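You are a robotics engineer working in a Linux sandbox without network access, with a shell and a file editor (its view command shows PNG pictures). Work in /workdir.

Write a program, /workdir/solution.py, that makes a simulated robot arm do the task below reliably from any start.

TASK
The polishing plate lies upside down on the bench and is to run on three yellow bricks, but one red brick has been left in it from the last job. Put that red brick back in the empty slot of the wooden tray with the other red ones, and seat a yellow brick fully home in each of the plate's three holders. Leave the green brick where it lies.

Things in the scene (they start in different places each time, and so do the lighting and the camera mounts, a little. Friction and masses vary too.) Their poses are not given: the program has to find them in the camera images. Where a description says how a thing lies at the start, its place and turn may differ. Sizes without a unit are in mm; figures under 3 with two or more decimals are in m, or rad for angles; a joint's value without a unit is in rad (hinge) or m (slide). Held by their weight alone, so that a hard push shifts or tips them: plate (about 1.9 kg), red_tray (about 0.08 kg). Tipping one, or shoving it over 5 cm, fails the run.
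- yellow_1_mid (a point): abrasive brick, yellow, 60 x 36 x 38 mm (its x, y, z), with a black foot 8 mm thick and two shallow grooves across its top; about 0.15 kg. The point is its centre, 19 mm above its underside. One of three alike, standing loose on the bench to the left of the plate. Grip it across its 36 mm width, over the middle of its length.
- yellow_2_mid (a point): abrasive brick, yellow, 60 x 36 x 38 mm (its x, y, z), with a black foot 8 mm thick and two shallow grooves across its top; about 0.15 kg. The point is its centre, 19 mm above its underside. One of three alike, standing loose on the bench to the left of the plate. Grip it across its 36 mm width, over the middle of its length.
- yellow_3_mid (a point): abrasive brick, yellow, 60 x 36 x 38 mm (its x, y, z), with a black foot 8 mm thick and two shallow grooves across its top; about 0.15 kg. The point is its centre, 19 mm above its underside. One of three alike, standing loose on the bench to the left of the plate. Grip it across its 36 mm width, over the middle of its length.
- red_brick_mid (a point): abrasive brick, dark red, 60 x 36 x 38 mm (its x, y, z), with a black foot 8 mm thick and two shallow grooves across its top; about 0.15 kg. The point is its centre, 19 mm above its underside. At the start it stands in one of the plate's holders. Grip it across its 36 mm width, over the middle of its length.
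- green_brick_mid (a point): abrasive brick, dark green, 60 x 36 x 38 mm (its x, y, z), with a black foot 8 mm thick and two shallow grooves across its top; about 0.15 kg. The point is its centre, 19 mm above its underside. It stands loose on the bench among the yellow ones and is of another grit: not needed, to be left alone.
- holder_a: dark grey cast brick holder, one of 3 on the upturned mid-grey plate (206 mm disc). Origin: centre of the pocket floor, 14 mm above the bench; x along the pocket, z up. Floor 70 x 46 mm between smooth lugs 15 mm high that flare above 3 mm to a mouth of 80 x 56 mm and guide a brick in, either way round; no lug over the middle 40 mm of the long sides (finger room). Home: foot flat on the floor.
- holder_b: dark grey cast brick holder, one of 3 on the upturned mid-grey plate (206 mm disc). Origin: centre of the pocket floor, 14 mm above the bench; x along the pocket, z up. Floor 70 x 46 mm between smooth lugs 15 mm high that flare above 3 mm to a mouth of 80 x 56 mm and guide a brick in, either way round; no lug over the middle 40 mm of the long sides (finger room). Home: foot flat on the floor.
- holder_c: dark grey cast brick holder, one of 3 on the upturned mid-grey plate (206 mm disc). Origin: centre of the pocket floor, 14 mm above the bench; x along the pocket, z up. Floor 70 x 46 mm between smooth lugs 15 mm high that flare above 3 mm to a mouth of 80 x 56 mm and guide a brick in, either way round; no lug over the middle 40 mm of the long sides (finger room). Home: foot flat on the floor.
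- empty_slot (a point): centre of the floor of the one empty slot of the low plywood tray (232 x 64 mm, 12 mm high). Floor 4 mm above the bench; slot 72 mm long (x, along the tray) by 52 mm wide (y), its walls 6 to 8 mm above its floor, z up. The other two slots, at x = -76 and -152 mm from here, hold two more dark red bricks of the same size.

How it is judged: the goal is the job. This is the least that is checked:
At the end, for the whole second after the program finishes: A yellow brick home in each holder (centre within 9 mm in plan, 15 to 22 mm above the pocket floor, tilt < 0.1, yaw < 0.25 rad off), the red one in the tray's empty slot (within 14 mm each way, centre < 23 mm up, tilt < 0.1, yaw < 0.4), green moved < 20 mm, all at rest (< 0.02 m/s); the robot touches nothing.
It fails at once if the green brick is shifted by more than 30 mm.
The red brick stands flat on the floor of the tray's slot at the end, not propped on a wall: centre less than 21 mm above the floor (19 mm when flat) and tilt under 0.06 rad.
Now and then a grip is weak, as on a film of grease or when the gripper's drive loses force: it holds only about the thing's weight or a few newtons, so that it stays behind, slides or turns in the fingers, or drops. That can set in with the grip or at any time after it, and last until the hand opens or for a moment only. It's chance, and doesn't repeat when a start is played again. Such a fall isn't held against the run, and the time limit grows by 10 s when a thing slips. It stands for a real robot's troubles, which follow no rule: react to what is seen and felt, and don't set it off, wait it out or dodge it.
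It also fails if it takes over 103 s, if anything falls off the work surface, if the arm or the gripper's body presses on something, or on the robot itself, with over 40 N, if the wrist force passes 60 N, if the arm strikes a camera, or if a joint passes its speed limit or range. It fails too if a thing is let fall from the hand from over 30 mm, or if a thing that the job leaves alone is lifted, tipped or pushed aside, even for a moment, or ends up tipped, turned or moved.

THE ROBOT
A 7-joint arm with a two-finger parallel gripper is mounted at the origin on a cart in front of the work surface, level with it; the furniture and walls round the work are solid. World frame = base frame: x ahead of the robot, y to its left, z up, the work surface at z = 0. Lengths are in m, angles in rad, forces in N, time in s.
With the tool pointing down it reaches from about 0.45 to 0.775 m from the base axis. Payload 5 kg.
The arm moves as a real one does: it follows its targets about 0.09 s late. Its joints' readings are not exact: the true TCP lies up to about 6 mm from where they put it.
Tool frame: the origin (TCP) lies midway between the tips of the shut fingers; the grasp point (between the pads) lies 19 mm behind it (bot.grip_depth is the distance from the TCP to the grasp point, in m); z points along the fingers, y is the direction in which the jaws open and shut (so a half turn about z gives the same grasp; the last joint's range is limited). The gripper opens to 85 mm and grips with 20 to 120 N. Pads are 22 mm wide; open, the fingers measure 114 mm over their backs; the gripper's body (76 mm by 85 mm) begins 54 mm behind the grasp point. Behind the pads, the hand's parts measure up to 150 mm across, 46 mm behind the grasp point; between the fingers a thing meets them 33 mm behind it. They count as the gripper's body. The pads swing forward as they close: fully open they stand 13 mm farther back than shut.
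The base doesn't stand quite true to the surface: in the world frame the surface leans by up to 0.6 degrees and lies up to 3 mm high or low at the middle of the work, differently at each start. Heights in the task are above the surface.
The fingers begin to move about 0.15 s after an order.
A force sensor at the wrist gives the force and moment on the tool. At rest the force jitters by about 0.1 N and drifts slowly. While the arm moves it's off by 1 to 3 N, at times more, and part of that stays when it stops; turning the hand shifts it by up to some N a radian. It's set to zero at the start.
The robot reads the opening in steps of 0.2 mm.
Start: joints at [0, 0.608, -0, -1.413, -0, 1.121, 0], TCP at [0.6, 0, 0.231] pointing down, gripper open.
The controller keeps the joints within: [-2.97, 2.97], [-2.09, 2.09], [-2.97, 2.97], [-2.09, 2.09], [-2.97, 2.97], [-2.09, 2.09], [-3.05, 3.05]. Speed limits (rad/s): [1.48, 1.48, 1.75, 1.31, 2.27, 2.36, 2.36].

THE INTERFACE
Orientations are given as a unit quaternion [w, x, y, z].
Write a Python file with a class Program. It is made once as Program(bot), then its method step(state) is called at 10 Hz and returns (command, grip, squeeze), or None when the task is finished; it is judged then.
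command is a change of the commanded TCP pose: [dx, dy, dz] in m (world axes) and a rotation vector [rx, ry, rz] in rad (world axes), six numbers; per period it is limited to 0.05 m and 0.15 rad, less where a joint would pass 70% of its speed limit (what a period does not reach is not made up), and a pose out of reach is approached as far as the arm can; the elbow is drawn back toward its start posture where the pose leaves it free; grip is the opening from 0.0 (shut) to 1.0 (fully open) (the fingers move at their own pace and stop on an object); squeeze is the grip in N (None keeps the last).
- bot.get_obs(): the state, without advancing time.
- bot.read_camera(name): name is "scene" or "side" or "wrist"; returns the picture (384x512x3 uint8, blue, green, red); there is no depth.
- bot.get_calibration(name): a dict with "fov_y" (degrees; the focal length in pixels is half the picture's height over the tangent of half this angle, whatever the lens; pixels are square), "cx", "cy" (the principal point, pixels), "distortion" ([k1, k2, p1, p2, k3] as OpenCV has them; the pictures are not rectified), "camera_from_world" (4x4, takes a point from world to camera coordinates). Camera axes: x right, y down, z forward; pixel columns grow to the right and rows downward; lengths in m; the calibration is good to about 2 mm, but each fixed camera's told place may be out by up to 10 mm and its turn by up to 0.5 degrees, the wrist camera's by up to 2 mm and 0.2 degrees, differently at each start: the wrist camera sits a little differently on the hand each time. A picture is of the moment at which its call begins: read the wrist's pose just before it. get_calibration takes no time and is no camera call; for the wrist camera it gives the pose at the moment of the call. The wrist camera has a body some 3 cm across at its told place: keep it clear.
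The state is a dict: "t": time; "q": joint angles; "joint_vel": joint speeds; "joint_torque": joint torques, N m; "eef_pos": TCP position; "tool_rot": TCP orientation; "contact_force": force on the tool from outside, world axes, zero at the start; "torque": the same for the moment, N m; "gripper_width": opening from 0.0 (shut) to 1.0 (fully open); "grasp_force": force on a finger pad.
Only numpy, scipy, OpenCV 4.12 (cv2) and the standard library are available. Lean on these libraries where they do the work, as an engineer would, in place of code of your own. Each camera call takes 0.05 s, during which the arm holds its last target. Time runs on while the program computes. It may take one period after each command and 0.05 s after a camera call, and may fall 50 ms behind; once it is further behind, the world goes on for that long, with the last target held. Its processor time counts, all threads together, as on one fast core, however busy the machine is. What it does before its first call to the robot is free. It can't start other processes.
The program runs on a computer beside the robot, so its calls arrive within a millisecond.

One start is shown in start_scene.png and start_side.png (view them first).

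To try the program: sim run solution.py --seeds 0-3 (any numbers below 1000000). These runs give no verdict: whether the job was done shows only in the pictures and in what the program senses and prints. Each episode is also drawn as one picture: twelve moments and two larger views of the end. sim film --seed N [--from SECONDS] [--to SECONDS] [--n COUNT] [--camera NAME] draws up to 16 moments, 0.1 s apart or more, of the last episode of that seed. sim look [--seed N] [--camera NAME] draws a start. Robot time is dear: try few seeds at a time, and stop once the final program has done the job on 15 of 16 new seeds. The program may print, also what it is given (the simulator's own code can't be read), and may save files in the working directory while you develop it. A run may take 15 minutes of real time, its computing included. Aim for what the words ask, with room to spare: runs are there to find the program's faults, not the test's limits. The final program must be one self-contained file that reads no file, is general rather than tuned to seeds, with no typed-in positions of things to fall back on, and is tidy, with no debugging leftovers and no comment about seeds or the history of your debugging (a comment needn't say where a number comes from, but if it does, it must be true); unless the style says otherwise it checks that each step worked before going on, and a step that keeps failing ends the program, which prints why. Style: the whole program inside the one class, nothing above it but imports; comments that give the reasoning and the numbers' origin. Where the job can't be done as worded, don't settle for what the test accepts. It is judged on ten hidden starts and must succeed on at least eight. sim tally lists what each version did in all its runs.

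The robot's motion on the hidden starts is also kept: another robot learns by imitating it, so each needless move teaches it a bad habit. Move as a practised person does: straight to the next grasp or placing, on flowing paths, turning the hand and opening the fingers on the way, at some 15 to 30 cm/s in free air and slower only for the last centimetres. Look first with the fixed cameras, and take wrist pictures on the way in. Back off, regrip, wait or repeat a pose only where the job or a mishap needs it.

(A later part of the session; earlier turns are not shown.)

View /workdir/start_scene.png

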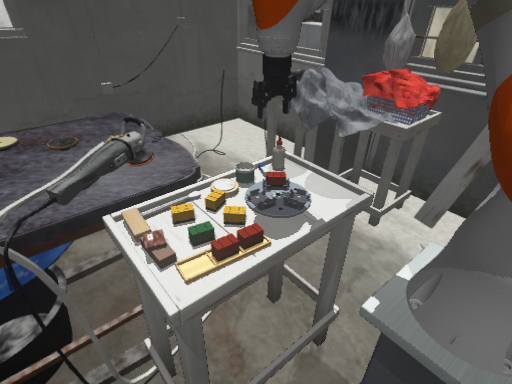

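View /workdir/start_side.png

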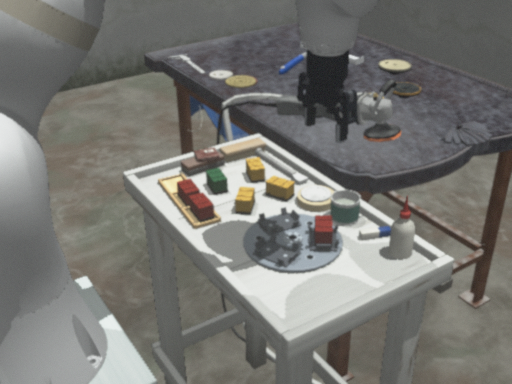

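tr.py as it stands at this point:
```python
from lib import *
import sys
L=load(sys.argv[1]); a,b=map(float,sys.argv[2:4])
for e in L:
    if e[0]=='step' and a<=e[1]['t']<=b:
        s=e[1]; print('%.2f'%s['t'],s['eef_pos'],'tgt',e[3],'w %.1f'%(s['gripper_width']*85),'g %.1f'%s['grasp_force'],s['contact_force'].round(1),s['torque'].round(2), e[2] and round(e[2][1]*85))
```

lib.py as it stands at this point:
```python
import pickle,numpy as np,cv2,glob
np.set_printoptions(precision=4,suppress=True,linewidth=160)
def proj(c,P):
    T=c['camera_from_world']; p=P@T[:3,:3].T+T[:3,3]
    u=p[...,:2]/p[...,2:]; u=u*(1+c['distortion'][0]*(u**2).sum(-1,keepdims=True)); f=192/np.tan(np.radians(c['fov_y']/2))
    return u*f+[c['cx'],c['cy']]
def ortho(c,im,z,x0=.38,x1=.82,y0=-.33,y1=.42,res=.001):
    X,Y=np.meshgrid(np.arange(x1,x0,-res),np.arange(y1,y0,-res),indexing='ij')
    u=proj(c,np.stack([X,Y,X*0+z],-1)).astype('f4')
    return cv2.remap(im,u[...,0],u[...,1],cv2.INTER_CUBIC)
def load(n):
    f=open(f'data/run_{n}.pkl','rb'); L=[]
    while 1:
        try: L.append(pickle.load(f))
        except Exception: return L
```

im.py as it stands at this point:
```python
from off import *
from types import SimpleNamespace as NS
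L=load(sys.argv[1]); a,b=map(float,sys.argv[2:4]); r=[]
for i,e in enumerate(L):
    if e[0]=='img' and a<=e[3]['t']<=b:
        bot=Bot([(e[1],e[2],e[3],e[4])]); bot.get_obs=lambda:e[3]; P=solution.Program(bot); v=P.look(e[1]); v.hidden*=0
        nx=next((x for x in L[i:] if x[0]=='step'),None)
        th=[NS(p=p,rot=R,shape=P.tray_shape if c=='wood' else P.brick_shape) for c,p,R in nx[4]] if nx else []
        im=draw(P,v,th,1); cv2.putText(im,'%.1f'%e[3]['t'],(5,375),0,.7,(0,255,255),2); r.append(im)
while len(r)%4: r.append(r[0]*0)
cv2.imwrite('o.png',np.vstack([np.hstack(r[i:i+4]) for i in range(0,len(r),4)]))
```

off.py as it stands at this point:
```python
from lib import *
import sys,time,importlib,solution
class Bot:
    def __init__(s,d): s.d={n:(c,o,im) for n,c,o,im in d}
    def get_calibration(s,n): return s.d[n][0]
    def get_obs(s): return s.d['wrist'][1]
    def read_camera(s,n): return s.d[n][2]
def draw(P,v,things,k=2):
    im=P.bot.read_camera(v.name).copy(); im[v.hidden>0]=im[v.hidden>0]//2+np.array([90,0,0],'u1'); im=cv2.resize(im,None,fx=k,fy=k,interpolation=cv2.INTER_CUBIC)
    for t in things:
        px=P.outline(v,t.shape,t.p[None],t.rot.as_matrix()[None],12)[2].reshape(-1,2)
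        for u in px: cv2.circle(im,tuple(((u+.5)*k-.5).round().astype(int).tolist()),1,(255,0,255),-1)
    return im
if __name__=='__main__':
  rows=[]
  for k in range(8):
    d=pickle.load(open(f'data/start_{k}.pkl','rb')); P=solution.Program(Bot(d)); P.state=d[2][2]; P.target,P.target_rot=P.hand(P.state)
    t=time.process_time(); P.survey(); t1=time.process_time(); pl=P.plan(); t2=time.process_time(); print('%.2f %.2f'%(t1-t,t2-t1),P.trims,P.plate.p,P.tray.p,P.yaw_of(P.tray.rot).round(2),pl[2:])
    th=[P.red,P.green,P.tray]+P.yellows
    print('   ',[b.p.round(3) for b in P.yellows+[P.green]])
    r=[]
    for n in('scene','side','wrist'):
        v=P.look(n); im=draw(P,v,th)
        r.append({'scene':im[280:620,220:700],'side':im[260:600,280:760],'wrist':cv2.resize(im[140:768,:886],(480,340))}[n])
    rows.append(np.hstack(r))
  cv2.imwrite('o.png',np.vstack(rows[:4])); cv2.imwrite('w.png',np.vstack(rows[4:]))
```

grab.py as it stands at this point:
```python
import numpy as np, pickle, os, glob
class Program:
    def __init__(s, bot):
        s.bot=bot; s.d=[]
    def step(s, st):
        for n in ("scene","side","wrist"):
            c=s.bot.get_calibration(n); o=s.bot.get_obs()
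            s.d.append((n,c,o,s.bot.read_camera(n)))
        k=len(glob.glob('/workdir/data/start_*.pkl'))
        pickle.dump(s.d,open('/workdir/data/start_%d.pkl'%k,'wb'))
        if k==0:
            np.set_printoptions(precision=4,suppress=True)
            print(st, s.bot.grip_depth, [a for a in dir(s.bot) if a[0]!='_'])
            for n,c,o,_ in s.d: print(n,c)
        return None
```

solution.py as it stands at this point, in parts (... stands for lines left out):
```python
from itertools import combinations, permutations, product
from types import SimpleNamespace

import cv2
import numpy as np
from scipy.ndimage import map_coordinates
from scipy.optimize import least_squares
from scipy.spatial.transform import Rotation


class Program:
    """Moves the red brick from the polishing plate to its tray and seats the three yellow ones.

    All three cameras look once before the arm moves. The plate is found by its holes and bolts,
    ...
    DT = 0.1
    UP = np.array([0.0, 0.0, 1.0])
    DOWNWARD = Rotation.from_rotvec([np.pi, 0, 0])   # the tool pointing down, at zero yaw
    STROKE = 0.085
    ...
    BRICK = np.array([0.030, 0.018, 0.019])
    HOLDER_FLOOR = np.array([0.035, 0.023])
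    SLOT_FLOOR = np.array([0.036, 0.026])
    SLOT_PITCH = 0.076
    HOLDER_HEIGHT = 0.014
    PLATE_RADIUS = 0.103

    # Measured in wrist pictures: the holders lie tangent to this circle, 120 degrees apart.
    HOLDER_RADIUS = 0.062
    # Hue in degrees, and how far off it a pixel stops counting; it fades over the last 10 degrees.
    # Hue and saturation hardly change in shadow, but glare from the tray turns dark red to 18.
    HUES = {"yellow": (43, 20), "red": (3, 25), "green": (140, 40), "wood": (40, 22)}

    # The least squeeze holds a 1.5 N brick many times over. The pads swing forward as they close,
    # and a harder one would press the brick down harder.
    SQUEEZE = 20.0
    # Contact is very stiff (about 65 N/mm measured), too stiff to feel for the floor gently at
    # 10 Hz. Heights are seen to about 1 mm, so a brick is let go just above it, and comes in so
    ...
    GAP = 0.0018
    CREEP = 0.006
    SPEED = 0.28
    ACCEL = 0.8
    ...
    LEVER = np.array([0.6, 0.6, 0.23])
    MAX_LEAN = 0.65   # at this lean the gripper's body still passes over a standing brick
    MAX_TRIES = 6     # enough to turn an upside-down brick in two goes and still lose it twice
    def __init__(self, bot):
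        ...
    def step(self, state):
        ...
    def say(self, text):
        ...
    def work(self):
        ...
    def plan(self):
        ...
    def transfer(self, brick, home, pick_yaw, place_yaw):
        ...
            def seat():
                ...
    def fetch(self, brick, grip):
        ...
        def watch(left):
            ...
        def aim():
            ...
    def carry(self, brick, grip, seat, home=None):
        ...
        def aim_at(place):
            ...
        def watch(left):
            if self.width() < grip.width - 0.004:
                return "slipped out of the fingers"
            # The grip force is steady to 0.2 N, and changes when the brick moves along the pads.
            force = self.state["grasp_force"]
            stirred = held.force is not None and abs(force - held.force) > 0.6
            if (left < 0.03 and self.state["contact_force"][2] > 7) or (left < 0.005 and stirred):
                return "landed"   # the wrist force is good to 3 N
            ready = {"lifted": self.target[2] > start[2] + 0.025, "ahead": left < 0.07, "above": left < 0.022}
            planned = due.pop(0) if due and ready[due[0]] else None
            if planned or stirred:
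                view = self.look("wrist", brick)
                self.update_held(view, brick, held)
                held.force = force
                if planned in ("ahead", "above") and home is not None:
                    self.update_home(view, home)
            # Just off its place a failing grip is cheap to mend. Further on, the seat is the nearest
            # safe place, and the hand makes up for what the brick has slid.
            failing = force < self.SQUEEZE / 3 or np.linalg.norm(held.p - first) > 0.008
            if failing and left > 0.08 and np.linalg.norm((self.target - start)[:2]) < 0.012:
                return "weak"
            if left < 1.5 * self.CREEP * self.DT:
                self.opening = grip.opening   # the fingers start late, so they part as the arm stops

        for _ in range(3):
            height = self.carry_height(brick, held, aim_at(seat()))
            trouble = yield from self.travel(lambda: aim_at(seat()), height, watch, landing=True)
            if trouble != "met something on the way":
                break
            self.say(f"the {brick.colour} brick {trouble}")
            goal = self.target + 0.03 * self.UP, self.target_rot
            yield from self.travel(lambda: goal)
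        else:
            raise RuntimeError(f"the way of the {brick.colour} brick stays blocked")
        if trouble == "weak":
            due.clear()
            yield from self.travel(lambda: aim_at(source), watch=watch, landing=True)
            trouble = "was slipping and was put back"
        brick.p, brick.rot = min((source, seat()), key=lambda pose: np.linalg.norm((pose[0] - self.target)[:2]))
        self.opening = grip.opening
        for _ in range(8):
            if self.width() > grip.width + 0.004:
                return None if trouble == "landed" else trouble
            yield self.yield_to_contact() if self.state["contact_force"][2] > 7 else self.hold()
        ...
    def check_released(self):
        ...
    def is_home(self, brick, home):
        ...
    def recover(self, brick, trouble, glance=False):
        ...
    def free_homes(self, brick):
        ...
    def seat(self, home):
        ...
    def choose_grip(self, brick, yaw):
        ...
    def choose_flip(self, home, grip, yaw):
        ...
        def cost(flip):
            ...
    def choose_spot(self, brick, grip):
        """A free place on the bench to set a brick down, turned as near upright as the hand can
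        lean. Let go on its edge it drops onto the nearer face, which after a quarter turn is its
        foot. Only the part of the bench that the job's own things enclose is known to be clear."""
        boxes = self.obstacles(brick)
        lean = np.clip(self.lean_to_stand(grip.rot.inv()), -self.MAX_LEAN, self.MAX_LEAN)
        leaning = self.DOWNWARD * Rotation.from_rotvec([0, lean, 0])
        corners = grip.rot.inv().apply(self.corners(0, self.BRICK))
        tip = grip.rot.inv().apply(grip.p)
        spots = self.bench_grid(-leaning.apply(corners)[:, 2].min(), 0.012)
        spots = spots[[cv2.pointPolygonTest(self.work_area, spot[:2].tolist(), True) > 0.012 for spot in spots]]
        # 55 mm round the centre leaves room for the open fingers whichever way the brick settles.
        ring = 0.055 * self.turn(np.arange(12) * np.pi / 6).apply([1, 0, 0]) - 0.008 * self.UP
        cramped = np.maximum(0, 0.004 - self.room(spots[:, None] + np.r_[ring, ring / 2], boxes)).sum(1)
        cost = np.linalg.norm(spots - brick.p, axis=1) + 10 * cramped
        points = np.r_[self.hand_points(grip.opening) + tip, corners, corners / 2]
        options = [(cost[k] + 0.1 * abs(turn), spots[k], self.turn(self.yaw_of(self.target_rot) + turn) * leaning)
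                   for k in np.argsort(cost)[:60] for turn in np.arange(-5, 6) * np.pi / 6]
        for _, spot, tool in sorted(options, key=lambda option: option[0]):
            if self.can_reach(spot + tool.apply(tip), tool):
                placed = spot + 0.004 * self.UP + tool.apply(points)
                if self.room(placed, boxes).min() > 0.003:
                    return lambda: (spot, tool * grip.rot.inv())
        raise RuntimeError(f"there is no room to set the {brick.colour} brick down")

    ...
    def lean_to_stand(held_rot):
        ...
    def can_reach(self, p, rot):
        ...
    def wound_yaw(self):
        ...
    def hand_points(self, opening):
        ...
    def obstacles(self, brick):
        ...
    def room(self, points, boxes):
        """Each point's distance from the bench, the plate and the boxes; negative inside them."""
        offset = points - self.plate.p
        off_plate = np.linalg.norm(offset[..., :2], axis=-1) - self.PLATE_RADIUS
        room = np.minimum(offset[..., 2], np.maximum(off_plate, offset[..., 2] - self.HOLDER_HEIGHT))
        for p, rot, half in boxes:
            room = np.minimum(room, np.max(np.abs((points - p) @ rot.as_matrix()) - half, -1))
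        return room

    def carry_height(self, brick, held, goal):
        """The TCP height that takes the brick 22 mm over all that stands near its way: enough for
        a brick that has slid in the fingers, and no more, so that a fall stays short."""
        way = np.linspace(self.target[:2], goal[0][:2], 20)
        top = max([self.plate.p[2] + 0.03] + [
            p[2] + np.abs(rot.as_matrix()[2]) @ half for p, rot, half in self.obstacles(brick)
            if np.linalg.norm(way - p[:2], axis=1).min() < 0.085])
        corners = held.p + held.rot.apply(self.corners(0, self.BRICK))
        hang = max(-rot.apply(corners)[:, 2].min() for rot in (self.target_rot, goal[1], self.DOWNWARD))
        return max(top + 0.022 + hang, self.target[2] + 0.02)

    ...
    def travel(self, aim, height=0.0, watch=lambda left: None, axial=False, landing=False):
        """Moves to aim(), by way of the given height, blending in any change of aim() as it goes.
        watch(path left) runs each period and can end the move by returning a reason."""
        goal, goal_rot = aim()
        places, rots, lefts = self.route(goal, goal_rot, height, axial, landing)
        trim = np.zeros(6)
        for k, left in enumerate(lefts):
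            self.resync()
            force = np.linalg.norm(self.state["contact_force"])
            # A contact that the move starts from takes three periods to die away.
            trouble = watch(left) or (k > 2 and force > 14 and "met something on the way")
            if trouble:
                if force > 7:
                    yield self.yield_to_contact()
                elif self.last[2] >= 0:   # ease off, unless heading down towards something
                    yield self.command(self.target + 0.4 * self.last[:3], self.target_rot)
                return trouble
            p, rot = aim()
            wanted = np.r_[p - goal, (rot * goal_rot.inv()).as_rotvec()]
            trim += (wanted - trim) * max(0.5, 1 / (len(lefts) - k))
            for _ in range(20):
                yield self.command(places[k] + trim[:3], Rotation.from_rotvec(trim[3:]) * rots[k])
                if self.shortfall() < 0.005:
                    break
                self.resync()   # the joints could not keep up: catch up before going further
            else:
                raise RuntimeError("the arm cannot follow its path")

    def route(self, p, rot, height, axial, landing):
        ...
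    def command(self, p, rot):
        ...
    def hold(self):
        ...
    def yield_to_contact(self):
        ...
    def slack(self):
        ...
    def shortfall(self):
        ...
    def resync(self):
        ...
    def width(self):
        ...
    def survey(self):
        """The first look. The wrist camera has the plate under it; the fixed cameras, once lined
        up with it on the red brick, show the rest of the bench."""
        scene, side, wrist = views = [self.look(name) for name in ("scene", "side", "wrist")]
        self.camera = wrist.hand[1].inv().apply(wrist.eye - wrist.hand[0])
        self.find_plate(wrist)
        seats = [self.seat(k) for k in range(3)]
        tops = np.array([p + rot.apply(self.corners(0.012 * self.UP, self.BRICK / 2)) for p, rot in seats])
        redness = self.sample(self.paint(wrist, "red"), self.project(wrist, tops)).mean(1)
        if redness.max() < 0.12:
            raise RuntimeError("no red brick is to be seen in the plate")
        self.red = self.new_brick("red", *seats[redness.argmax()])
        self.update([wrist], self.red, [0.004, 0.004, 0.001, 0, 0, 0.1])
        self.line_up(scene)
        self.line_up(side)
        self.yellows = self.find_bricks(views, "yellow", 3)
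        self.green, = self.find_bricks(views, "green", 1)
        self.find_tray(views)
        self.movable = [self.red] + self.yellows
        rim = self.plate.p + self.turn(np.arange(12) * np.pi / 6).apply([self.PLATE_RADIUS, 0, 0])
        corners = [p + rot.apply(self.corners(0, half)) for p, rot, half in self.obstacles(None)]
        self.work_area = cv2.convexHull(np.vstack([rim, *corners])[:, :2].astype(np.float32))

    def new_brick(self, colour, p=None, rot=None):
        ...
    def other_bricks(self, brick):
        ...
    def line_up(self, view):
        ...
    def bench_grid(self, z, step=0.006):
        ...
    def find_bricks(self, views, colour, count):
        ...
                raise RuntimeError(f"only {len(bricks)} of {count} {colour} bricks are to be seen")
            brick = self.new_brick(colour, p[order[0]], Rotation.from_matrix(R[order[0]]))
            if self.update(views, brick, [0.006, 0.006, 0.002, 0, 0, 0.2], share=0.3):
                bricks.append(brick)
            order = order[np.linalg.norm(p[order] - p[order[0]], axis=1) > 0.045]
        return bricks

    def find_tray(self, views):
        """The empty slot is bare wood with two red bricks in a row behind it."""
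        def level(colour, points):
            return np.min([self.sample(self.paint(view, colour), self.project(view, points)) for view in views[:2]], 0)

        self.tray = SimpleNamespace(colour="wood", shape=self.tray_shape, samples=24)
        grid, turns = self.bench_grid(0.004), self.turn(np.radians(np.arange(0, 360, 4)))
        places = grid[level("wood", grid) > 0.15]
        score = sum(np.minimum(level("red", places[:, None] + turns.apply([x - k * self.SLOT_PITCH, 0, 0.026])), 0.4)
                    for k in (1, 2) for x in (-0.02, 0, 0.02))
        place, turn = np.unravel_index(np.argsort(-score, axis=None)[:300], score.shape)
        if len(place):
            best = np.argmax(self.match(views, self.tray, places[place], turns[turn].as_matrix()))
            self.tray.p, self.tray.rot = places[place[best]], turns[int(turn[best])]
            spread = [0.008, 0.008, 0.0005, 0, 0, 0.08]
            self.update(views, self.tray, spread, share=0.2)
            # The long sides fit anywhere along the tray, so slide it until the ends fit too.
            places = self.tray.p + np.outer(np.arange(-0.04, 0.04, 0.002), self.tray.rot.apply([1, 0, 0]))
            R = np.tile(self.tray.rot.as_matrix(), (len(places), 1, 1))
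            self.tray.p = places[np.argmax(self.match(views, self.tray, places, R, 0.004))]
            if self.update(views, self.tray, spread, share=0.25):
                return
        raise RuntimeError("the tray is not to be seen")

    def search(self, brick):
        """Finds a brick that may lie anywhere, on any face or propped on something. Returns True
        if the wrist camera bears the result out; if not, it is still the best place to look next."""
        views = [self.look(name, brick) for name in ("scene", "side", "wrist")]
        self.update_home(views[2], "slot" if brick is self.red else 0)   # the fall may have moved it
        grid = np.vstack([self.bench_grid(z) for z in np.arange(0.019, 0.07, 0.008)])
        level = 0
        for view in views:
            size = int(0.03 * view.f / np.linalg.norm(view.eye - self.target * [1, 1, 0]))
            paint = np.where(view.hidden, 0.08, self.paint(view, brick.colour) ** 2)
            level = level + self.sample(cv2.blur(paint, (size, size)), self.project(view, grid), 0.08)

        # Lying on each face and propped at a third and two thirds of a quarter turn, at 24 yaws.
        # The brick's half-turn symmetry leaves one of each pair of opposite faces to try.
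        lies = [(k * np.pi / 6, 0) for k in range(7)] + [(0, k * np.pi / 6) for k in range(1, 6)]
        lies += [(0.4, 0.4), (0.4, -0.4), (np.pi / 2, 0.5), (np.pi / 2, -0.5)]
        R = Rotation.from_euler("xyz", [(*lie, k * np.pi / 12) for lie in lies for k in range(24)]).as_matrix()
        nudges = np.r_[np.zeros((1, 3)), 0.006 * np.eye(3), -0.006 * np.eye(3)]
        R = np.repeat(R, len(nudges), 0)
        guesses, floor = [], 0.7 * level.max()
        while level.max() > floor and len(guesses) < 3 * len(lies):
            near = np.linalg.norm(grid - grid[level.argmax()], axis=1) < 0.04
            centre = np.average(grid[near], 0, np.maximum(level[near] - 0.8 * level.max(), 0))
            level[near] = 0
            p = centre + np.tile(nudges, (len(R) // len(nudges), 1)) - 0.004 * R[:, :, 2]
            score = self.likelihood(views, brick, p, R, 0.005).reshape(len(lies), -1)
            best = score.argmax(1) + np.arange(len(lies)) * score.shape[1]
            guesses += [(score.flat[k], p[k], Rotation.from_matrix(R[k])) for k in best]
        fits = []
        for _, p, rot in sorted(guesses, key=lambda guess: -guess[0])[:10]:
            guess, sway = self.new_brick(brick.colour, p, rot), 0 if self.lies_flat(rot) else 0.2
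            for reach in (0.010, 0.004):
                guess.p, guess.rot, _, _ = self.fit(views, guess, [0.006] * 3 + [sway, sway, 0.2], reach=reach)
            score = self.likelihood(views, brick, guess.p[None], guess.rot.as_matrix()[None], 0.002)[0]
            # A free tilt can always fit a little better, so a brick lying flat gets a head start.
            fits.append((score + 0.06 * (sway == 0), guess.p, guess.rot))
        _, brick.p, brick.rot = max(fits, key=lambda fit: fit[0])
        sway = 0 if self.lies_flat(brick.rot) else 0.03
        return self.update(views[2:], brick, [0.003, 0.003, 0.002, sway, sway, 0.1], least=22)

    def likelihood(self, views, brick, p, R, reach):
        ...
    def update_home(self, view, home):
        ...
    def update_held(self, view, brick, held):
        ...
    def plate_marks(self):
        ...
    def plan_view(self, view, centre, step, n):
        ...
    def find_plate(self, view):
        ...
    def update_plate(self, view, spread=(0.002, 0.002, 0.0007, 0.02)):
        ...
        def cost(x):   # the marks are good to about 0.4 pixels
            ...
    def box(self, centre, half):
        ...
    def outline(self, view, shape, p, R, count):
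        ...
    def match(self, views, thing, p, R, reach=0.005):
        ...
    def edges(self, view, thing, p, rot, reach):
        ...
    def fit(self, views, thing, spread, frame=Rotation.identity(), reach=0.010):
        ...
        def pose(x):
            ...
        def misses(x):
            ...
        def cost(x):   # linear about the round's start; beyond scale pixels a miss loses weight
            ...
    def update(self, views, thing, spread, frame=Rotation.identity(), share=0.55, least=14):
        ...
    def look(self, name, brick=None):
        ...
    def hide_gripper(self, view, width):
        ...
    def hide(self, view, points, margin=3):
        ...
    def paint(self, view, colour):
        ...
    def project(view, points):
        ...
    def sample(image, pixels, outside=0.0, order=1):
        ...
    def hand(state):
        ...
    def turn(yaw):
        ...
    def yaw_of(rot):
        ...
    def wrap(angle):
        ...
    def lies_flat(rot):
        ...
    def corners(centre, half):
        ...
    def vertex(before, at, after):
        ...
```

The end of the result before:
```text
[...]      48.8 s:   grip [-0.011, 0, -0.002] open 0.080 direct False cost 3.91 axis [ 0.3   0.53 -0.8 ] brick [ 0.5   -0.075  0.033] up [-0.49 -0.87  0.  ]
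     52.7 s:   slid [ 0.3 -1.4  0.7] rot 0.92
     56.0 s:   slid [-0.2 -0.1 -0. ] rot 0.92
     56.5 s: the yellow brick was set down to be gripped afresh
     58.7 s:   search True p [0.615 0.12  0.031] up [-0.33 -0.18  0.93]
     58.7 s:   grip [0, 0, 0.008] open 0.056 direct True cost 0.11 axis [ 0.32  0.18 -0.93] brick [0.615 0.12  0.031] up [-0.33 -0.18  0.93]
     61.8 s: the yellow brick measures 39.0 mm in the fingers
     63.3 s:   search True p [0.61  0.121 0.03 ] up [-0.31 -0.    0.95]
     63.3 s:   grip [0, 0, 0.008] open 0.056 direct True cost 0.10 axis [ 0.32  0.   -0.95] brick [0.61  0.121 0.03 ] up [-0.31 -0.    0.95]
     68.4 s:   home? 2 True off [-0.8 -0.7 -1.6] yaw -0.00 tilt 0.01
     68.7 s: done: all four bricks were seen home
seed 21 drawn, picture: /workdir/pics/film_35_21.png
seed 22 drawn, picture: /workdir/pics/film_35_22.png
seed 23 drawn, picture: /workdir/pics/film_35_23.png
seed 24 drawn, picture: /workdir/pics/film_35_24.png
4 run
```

```bash
cd /workdir; python3 tr.py 0b93 3.3 4; python3 - <<'E'
from lib import *
for e in load('20b1'):
    if e[0]=='step' and np.linalg.norm(e[1]['contact_force'])>20: print(round(e[1]['t'],2),e[1]['contact_force'],e[1]['eef_pos'])
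E
sim film --seed 22 --from 3.3 --to 4 --n 8 --camera side; sim film --seed 24 --from 50 --to 64 --n 12 --camera side
```

```text
3.39 [0.4484 0.1782 0.0752] tgt [0.4301 0.2092 0.0719] w 35.5 g 20.3 [-0.5  1.5 -3.6] [0.06 0.   0.01] 0
3.54 [0.4363 0.1982 0.0742] tgt [0.4242 0.2196 0.0602] w 35.5 g 20.2 [ 1.4 -1.8 -0.9] [-0.1  -0.07  0.  ] 0
3.64 [0.4291 0.2114 0.0684] tgt [0.4219 0.2239 0.0447] w 35.5 g 20.2 [-0.5  0.7 -0.8] [ 0.03  0.03 -0.  ] 0
3.74 [0.4241 0.2203 0.0562] tgt [0.4214 0.2244 0.0347] w 35.5 g 20.2 [-0.6  1.   0.8] [ 0.08  0.02 -0.01] 0
3.89 [0.4218 0.224  0.0418] tgt [0.4214 0.2244 0.0347] w 25.5 g 3.3 [-0.   0.3  6. ] [-0.14 -0.37  0.02] 56
52.8 [ 1.4835 10.1195 52.8611] [ 0.4842 -0.0347  0.068 ]
57.0 [ 1.5958 -2.0069 21.4312] [ 0.4839 -0.0329  0.0482]
picture: /workdir/pics/part_0_22.png
picture: /workdir/pics/part_1_24.png
```

```bash
cd /workdir; python3 im.py 0b93 0 4; python3 tr.py 20b1 52.1 53.1
```

View /workdir/o.png

View /workdir/pics/part_1_24.png

```text
52.10 [0.5678 0.0875 0.094 ] tgt [0.5392 0.0471 0.0939] w 35.5 g 20.6 [-0.5 -0.6 -1.4] [-0.01 -0.01  0.  ] 0
52.20 [0.5521 0.0645 0.094 ] tgt [0.5235 0.0241 0.0939] w 35.5 g 20.6 [-0.1  0.  -0.9] [-0.01  0.01  0.01] 0
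52.30 [0.5364 0.0415 0.094 ] tgt [0.5081 0.0016 0.0939] w 35.5 g 20.6 [-1.3 -1.  -2.9] [-0.   -0.01 -0.02] 0
52.40 [0.5208 0.0186 0.094 ] tgt [ 0.4959 -0.0163  0.0907] w 35.5 g 20.2 [-0.4 -0.5 -1.7] [-0.01 -0.01 -0.  ] 0
52.50 [ 0.5063 -0.0025  0.093 ] tgt [ 0.4874 -0.0287  0.0812] w 35.5 g 20.2 [ 0.2 -1.2 -1.4] [-0.05  0.02  0.01] 0
52.60 [ 0.4951 -0.019   0.0881] tgt [ 0.4829 -0.0353  0.0661] w 35.5 g 20.2 [-0.8 -0.7  1.5] [-0.03  0.01  0.  ] 0
52.70 [ 0.4875 -0.03    0.0773] tgt [ 0.4829 -0.0353  0.0661] w 25.5 g 0.0 [-1.6 -1.2  0.5] [-0.05  0.04 -0.  ] 56
52.80 [ 0.4842 -0.0347  0.068 ] tgt [ 0.4842 -0.0347  0.069 ] w 40.0 g 26.8 [ 1.5 10.1 52.9] [ 1.56  0.5  -0.17] 56
52.90 [ 0.4848 -0.0347  0.0681] tgt [ 0.4842 -0.0347  0.0721] w 45.9 g 7.5 [-0.5  3.3 15.5] [ 0.45  0.44 -0.08] 56
53.00 [ 0.4846 -0.0348  0.0699] tgt [ 0.4842 -0.0347  0.0784] w 55.9 g 0.0 [-0.3 -0.2  0.4] [ 0.   -0.02 -0.01] 56
53.10 [ 0.4844 -0.0348  0.0737] tgt [ 0.4842 -0.0347  0.0832] w 55.9 g 0.0 [-0.  -0.3 -0.5] [-0.01  0.   -0.  ] 56
```

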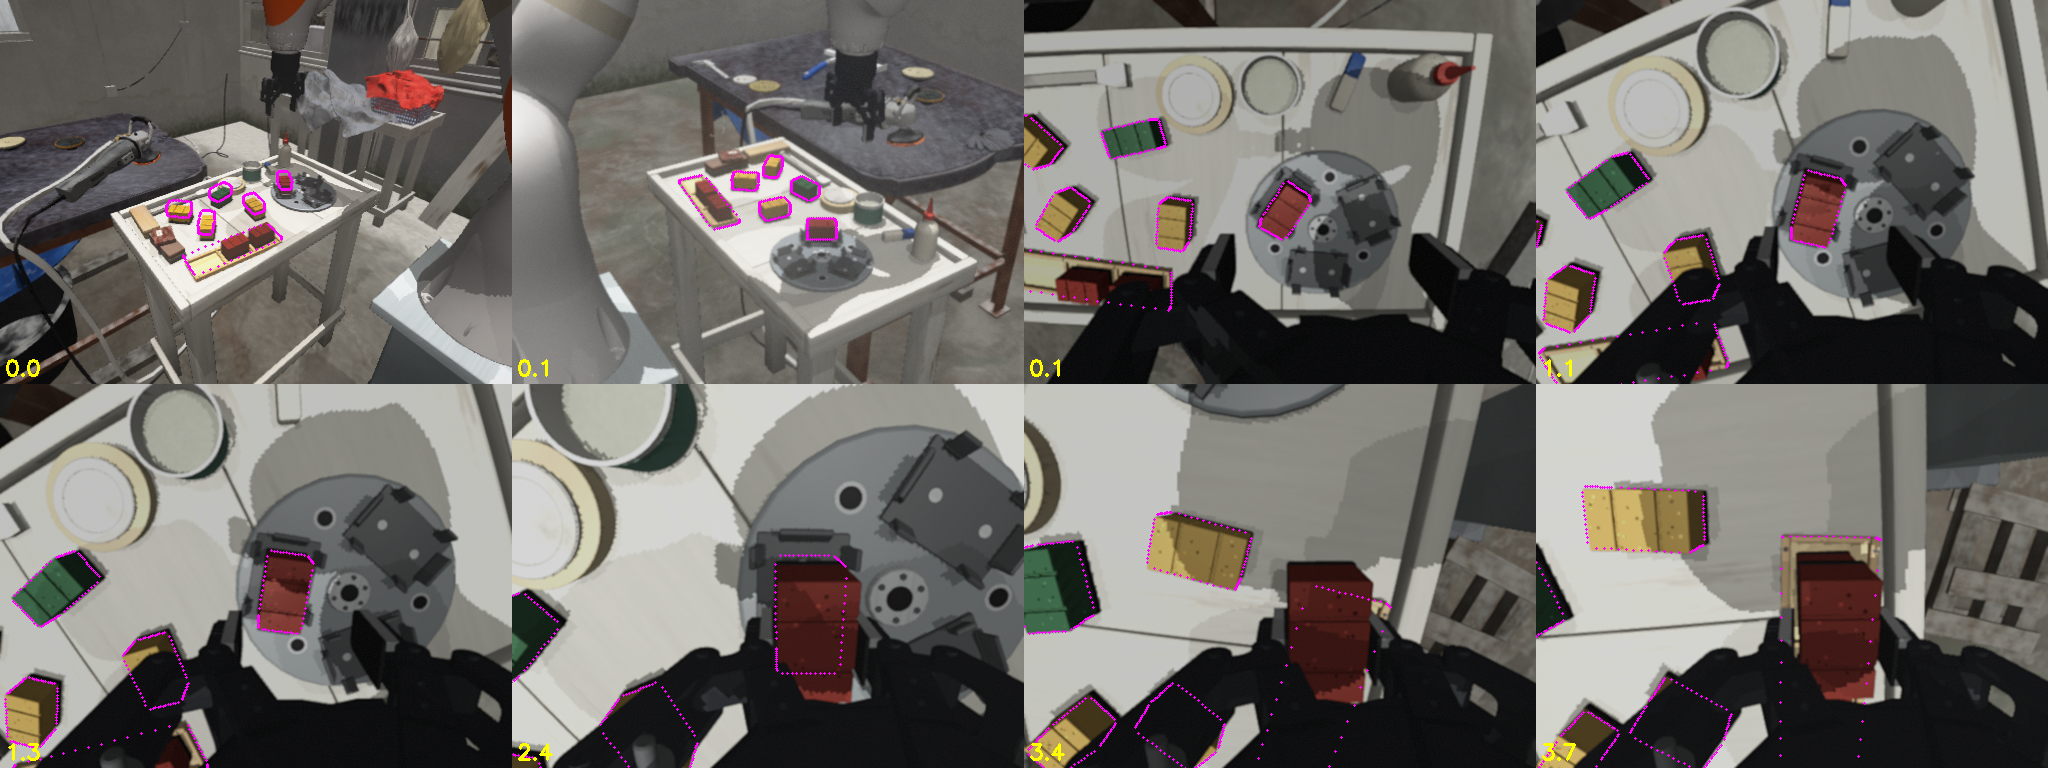

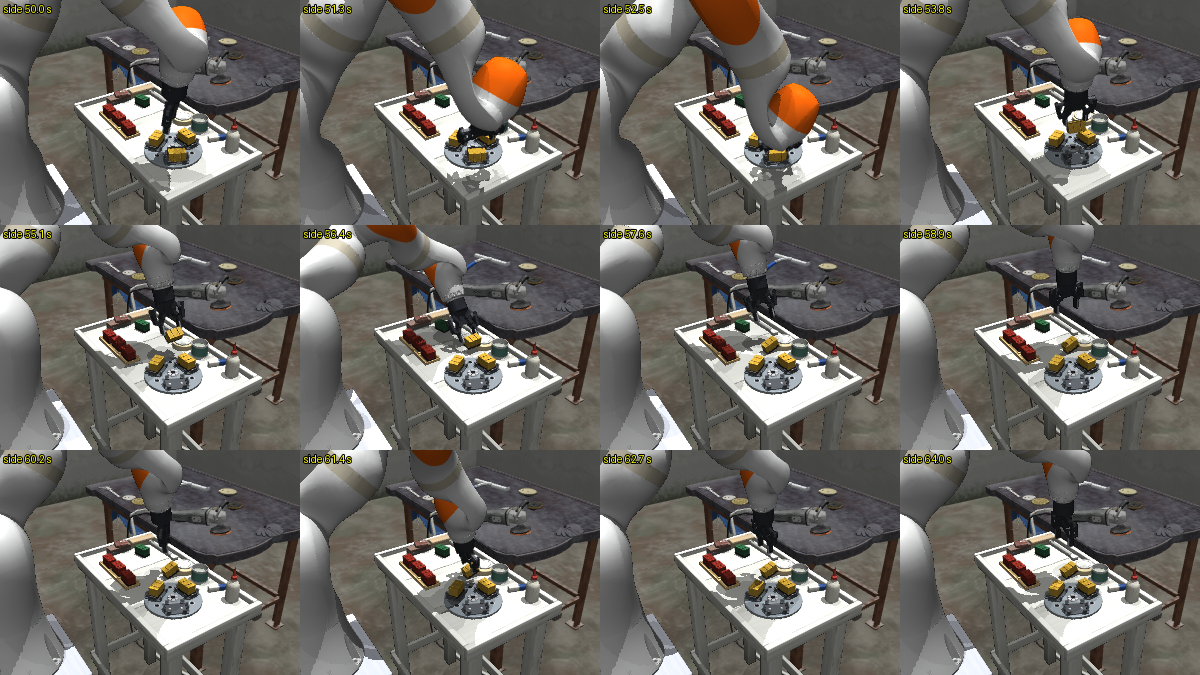

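```bash
cd /workdir; python3 - <<'E'
s=open('solution.py').read()
def rep(a,b):
    global s
    assert s.count(a)==1,a
    s=s.replace(a,b)
a=s.index('    def find_tray('); b=s.index("    def search(")
s=s[:a]+'''    def find_tray(self, views):
        """The tray is a wooden outline round two red bricks in a row and one slot without."""
        def redness(points):
            return np.min([self.sample(self.paint(view, "red"), self.project(view, points))
                           for view in views[:2]] + [np.full(points.shape[:-1], 0.3)], 0)

        def filling(p, R):   # 1 if the two slots behind p look full and its own empty
            full = [np.mean([redness(p + R @ [x - k * self.SLOT_PITCH, 0, 0.028]) for x in (-0.018, 0, 0.018)], 0)
                    for k in range(3)]
            return (np.minimum(full[1], full[2]) - full[0]) / 0.3

        self.tray = SimpleNamespace(colour="wood", shape=self.tray_shape, samples=24)
        grid, turns = self.bench_grid(0.004), self.turn(np.radians(np.arange(0, 360, 4))).as_matrix()
        middles = grid[redness(grid + 0.028 * self.UP) > 0.2]
        R = np.tile(turns, (len(middles), 1, 1))
        p = np.repeat(middles, len(turns), 0) + self.SLOT_PITCH * R[:, :, 0]
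        likely = filling(p, R) > 0.6
        if likely.any():
            p, R = p[likely], R[likely]
            best = np.argmax(self.match(views, self.tray, p, R))
            self.tray.p, self.tray.rot = p[best], Rotation.from_matrix(R[best])
            spread = [0.008, 0.008, 0.0005, 0, 0, 0.08]
            self.update(views, self.tray, spread, share=0.15)
            # The long sides fit anywhere along the tray, so slide it until the ends fit too.
            p = self.tray.p + np.outer(np.arange(-0.04, 0.04, 0.002), self.tray.rot.apply([1, 0, 0]))
            R = np.tile(self.tray.rot.as_matrix(), (len(p), 1, 1))
            self.tray.p = p[np.argmax(self.match(views, self.tray, p, R, 0.004))]
            if self.update(views, self.tray, spread, share=0.2) and filling(self.tray.p[None], R[:1]) > 0.4:
                return
        raise RuntimeError("no tray with one empty end slot is to be seen")

    def find_clutter(self, view):
        """Places where the wrist camera shows something coloured that is no part of the job, such
        as a roll of tape. Its height is not known; it is taken to be 30 mm."""
        for p, rot, half in self.obstacles(None):
            self.hide(view, p + rot.apply(self.corners(0, half)), 7)
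        coloured = ((view.saturation > 0.17) & (view.value > 60) & (view.hidden == 0)).astype(np.uint8)
        coloured = cv2.morphologyEx(coloured, cv2.MORPH_OPEN, np.ones((3, 3), np.uint8))
        grid = self.bench_grid(0.012, 0.003)
        self.clutter = KDTree(grid[self.sample(coloured, self.project(view, grid), 0, 0) > 0, :2])

'''+s[b:]
rep("from scipy.spatial.transform","from scipy.spatial import KDTree\nfrom scipy.spatial.transform")
rep("        self.movable = [self.red] + self.yellows\n","        self.movable = [self.red] + self.yellows\n        self.find_clutter(wrist)\n")
rep('''        for p, rot, half in boxes:
            room = np.minimum''','''        # Clutter is only roughly known, so it makes a place a last resort but does not rule it out.
        off_clutter = self.clutter.query(points[..., :2])[0] - 0.002
        room = np.minimum(room, np.maximum(np.maximum(off_clutter, offset[..., 2] - 0.03), 0))
        for p, rot, half in boxes:
            room = np.minimum''')
rep('"""Each point\'s distance from the bench, the plate and the boxes; negative inside them."""','"""Each point\'s distance from the bench, plate, clutter and boxes; negative inside them."""')
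rep('"wood": (40, 22)','"wood": (45, 27)')
rep('''                if force > 7:
                    yield self.yield_to_contact()
                elif self.last[2] >= 0:   # ease off, unless heading down towards something
''','''                if force > 7 or self.last[2] < -0.002:   # touching, or heading down onto something
                    yield self.draw_back()
                else:
''')
s=s.replace("yield_to_contact","draw_back")
rep('''        """The TCP height that takes the brick 22 mm over all that stands near its way: enough for
        a brick that has slid in the fingers, and no more, so that a fall stays short."""''','''        """The TCP height that takes the brick 30 mm over all that stands near its way: enough for it
        to slide right out of the fingers without being dragged into anything, and no more, so that
        a fall stays short."""''')
rep("top + 0.022 + hang","top + 0.030 + hang")
rep("spot[:2].tolist(), True) > 0.012","spot[:2].tolist(), True) > 0.025")
rep('''        cramped = np.maximum(0, 0.004 - self.room(spots[:, None] + np.r_[ring, ring / 2], boxes)).sum(1)
        cost = np.linalg.norm(spots - brick.p, axis=1) + 10 * cramped
''','''        cramped = self.room(spots[:, None] + np.r_[ring, 0.7 * ring, 0.4 * ring] * [1, 1, 0] - 0.01 * self.UP, boxes) < 0.004
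        cost = np.linalg.norm(spots - brick.p, axis=1) + cramped @ np.repeat([0.03, 0.2, 0.2], 12)
''')
rep("self.turn(np.arange(12) * np.pi / 6).apply([1, 0, 0]) - 0.008 * self.UP","self.turn(np.arange(12) * np.pi / 6).apply([1, 0, 0])")
rep('''        cramped = self.room(spots[:, None] + np.r_[ring, 0.7 * ring, 0.4 * ring] * [1, 1, 0] - 0.01 * self.UP, boxes) < 0.004
''','''        around = np.r_[ring, 0.7 * ring, 0.4 * ring] - 0.01 * self.UP
        cramped = self.room(spots[:, None] + around, boxes) < 0.004
''')
open('solution.py','w').write(s)
E
cat > all.py <<'E'
from off import *
import os
S={}
for f in sorted(glob.glob('data/run_*.pkl'),key=os.path.getmtime):
    h=open(f,'rb'); I=[pickle.load(h) for _ in range(3)]; S[tuple(I[0][2]['camera_from_world'][:3,3].round(4))]=(f[9:13],[e[1:] for e in I])
for f in sorted(glob.glob('data/start_*.pkl')):
    d=pickle.load(open(f,'rb')); S.setdefault(tuple(d[0][1]['camera_from_world'][:3,3].round(4)),(f[5:],d))
T=[]
for name,d in S.values():
    P=solution.Program(Bot(d)); P.state=d[0][2]; P.target,P.target_rot=P.hand(P.state); t=time.process_time()
    rec=[]; of=P.fit
    def fit(*a,**k): r=of(*a,**k); rec.append('%s%.2f'%(a[1].colour[0],r[2]/max(r[3],1))); return r
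    P.fit=fit
    try: P.survey()
    except RuntimeError as e: print(name,e,rec); continue
    t=time.process_time()-t; o=[]
    for b in P.movable:
        P.target_rot=b.rot*P.DOWNWARD if abs(P.yaw_of(b.rot))<1.8 else b.rot*P.turn(np.pi)*P.DOWNWARD
        g=P.choose_grip(b,P.yaw_of(P.target_rot)); o.append(round(float(g.cost),2))
    print(name,'%.2f'%t,P.plate.p.round(3),P.tray.p.round(3),'%.2f'%P.yaw_of(P.tray.rot),o,' '.join(rec),[int(abs(v).max()) for v in P.trims.values()])
    v=P.look('wrist'); im=draw(P,v,P.movable+[P.green,P.tray],1)
    for u in P.project(v,np.c_[P.clutter.data,np.full(P.clutter.n,P.plate.p[2]+.012)]).round().astype(int):
        if 0<=u[0]<512 and 0<=u[1]<384: im[u[1],u[0]]=(0,255,0)
    T.append(im[20:330,:400])
T=T[-20:]
cv2.imwrite('o.png',np.vstack([np.hstack(T[i:i+5]) for i in range(0,20,5)]))
E
OMP_NUM_THREADS=1 python3 all.py
```

View /workdir/o.png

```text
d8ab 0.48 [0.521 0.031 0.004] [0.435 0.352 0.01 ] 1.57 [0.0, 0.0, 0.0, 0.0] r1.00 y0.88 y0.85 y0.72 g0.67 w0.49 w0.57 [2, 5]
a430 0.47 [0.521 0.024 0.005] [0.449 0.385 0.011] 1.41 [0.0, 0.0, 0.0, 0.0] r1.00 y0.96 y0.89 y0.91 g0.90 w0.50 w0.55 [1, 4]
0095 0.54 [ 0.508 -0.026  0.001] [0.439 0.395 0.006] 1.48 [0.0, 0.0, 0.0, 0.0] r1.00 y0.86 y0.79 y0.83 g0.89 w0.80 w0.81 [4, 4]
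7c89 0.49 [ 0.501 -0.03   0.   ] [0.448 0.329 0.006] 1.57 [0.0, 0.0, 0.0, 0.0] r0.92 y0.82 y0.87 y0.86 g0.96 w0.65 w0.69 [2, 3]
6fe2 0.53 [ 0.53  -0.011  0.005] [0.442 0.373 0.011] 1.56 [0.0, 0.0, 0.0, 0.0] r1.00 y0.89 y0.83 y0.89 g0.69 w0.64 w0.69 [1, 2]
7048 0.60 [ 0.522 -0.022  0.006] [0.438 0.376 0.012] 1.65 [0.0, 0.0, 0.0, 0.0] r1.00 y0.92 y0.92 y0.87 g0.96 w0.69 w0.71 [4, 3]
2090 0.60 [ 0.517 -0.018 -0.   ] [0.451 0.308 0.006] 1.49 [0.0, 0.0, 0.0, 0.0] r0.95 y0.66 y0.86 y0.84 g0.70 w0.46 w0.63 [3, 2]
ea38 0.53 [ 0.511 -0.046  0.003] [0.447 0.276 0.009] 1.51 [0.0, 0.0, 0.0, 0.0] r0.92 y0.94 y0.87 y0.90 g0.76 w0.55 w0.58 [3, 3]
0eed 0.50 [ 0.522 -0.009  0.004] [0.435 0.361 0.01 ] 1.50 [0.0, 0.0, 0.0, 0.0] r0.98 y0.85 y0.73 y0.70 g0.43 w0.72 w0.73 [2, 5]
509f 0.46 [ 0.528 -0.     0.004] [0.442 0.367 0.01 ] 1.45 [0.0, 0.0, 0.0, 0.0] r0.90 y0.86 y0.88 y0.81 g0.57 w0.63 w0.67 [3, 5]
31d4 0.50 [ 0.54  -0.032  0.003] [0.44  0.39  0.009] 1.52 [0.0, 0.0, 0.0, 0.0] r0.98 y0.94 y0.90 y0.84 g0.73 w0.87 w0.90 [1, 3]
b105 0.52 [0.509 0.031 0.005] [0.442 0.373 0.01 ] 1.58 [0.0, 0.0, 0.0, 0.0] r0.92 y0.79 y0.86 y0.75 g0.90 w0.60 w0.62 [0, 4]
6d09 0.49 [ 0.527 -0.039  0.004] [0.44  0.389 0.01 ] 1.64 [0.0, 0.0, 0.0, 0.0] r0.88 y0.97 y0.94 y0.95 g0.84 w0.58 w0.63 [1, 2]
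3c6a 0.52 [ 0.514  0.012 -0.   ] [0.438 0.334 0.003] 1.56 [0.0, 0.0, 0.0, 0.0] r1.00 y0.86 y0.82 y0.81 g0.82 w0.91 w0.91 [1, 4]
7a13 0.44 [ 0.534 -0.02   0.003] [0.443 0.373 0.008] 1.45 [0.0, 0.0, 0.0, 0.0] r0.93 y0.83 y0.89 y0.86 g0.83 w0.96 w0.95 [3, 3]
a7ca 0.49 [ 0.522 -0.014  0.008] [0.423 0.383 0.013] 1.62 [0.0, 0.0, 0.0, 0.0] r1.00 y0.87 y0.64 y0.72 g0.71 w0.59 w0.64 [4, 4]
aebd 0.56 [ 0.537 -0.023  0.004] [0.439 0.351 0.01 ] 1.59 [0.0, 0.0, 0.0, 0.0] r1.00 y0.89 y0.92 y0.83 g0.94 w0.49 w0.67 [4, 4]
6f1f 0.55 [0.527 0.039 0.001] [0.432 0.39  0.007] 1.64 [0.0, 0.0, 0.0, 0.0] r0.95 y0.87 y0.91 y0.86 g0.67 w0.33 w0.40 [3, 4]
cc6c 0.54 [ 0.515 -0.058  0.006] [0.447 0.333 0.009] 1.51 [0.0, 0.0, 0.0, 0.0] r0.92 y0.92 y0.96 y0.91 g0.97 w0.92 w0.92 [2, 2]
0b93 0.55 [ 0.514 -0.034  0.001] [0.439 0.372 0.006] 1.45 [0.0, 0.0, 0.0, 0.0] r0.92 y0.92 y0.89 y0.82 g0.67 w0.67 w0.68 [4, 1]
07b0 0.52 [ 0.533 -0.034  0.006] [0.442 0.33  0.012] 1.60 [0.0, 0.0, 0.0, 0.0] r0.98 y0.92 y0.81 y0.90 g0.92 w0.64 w0.72 [1, 7]
20b1 0.45 [0.528 0.003 0.008] [0.441 0.37  0.012] 1.52 [0.0, 0.0, 0.0, 0.0] r1.00 y0.82 y0.95 y0.68 g0.83 w0.85 w0.85 [2, 3]
eb08 0.54 [ 0.526 -0.016  0.001] [0.457 0.327 0.007] 1.54 [0.0, 0.0, 0.0, 0.0] r0.95 y0.90 y0.87 y0.88 g0.91 w0.66 w0.73 [2, 3]
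```

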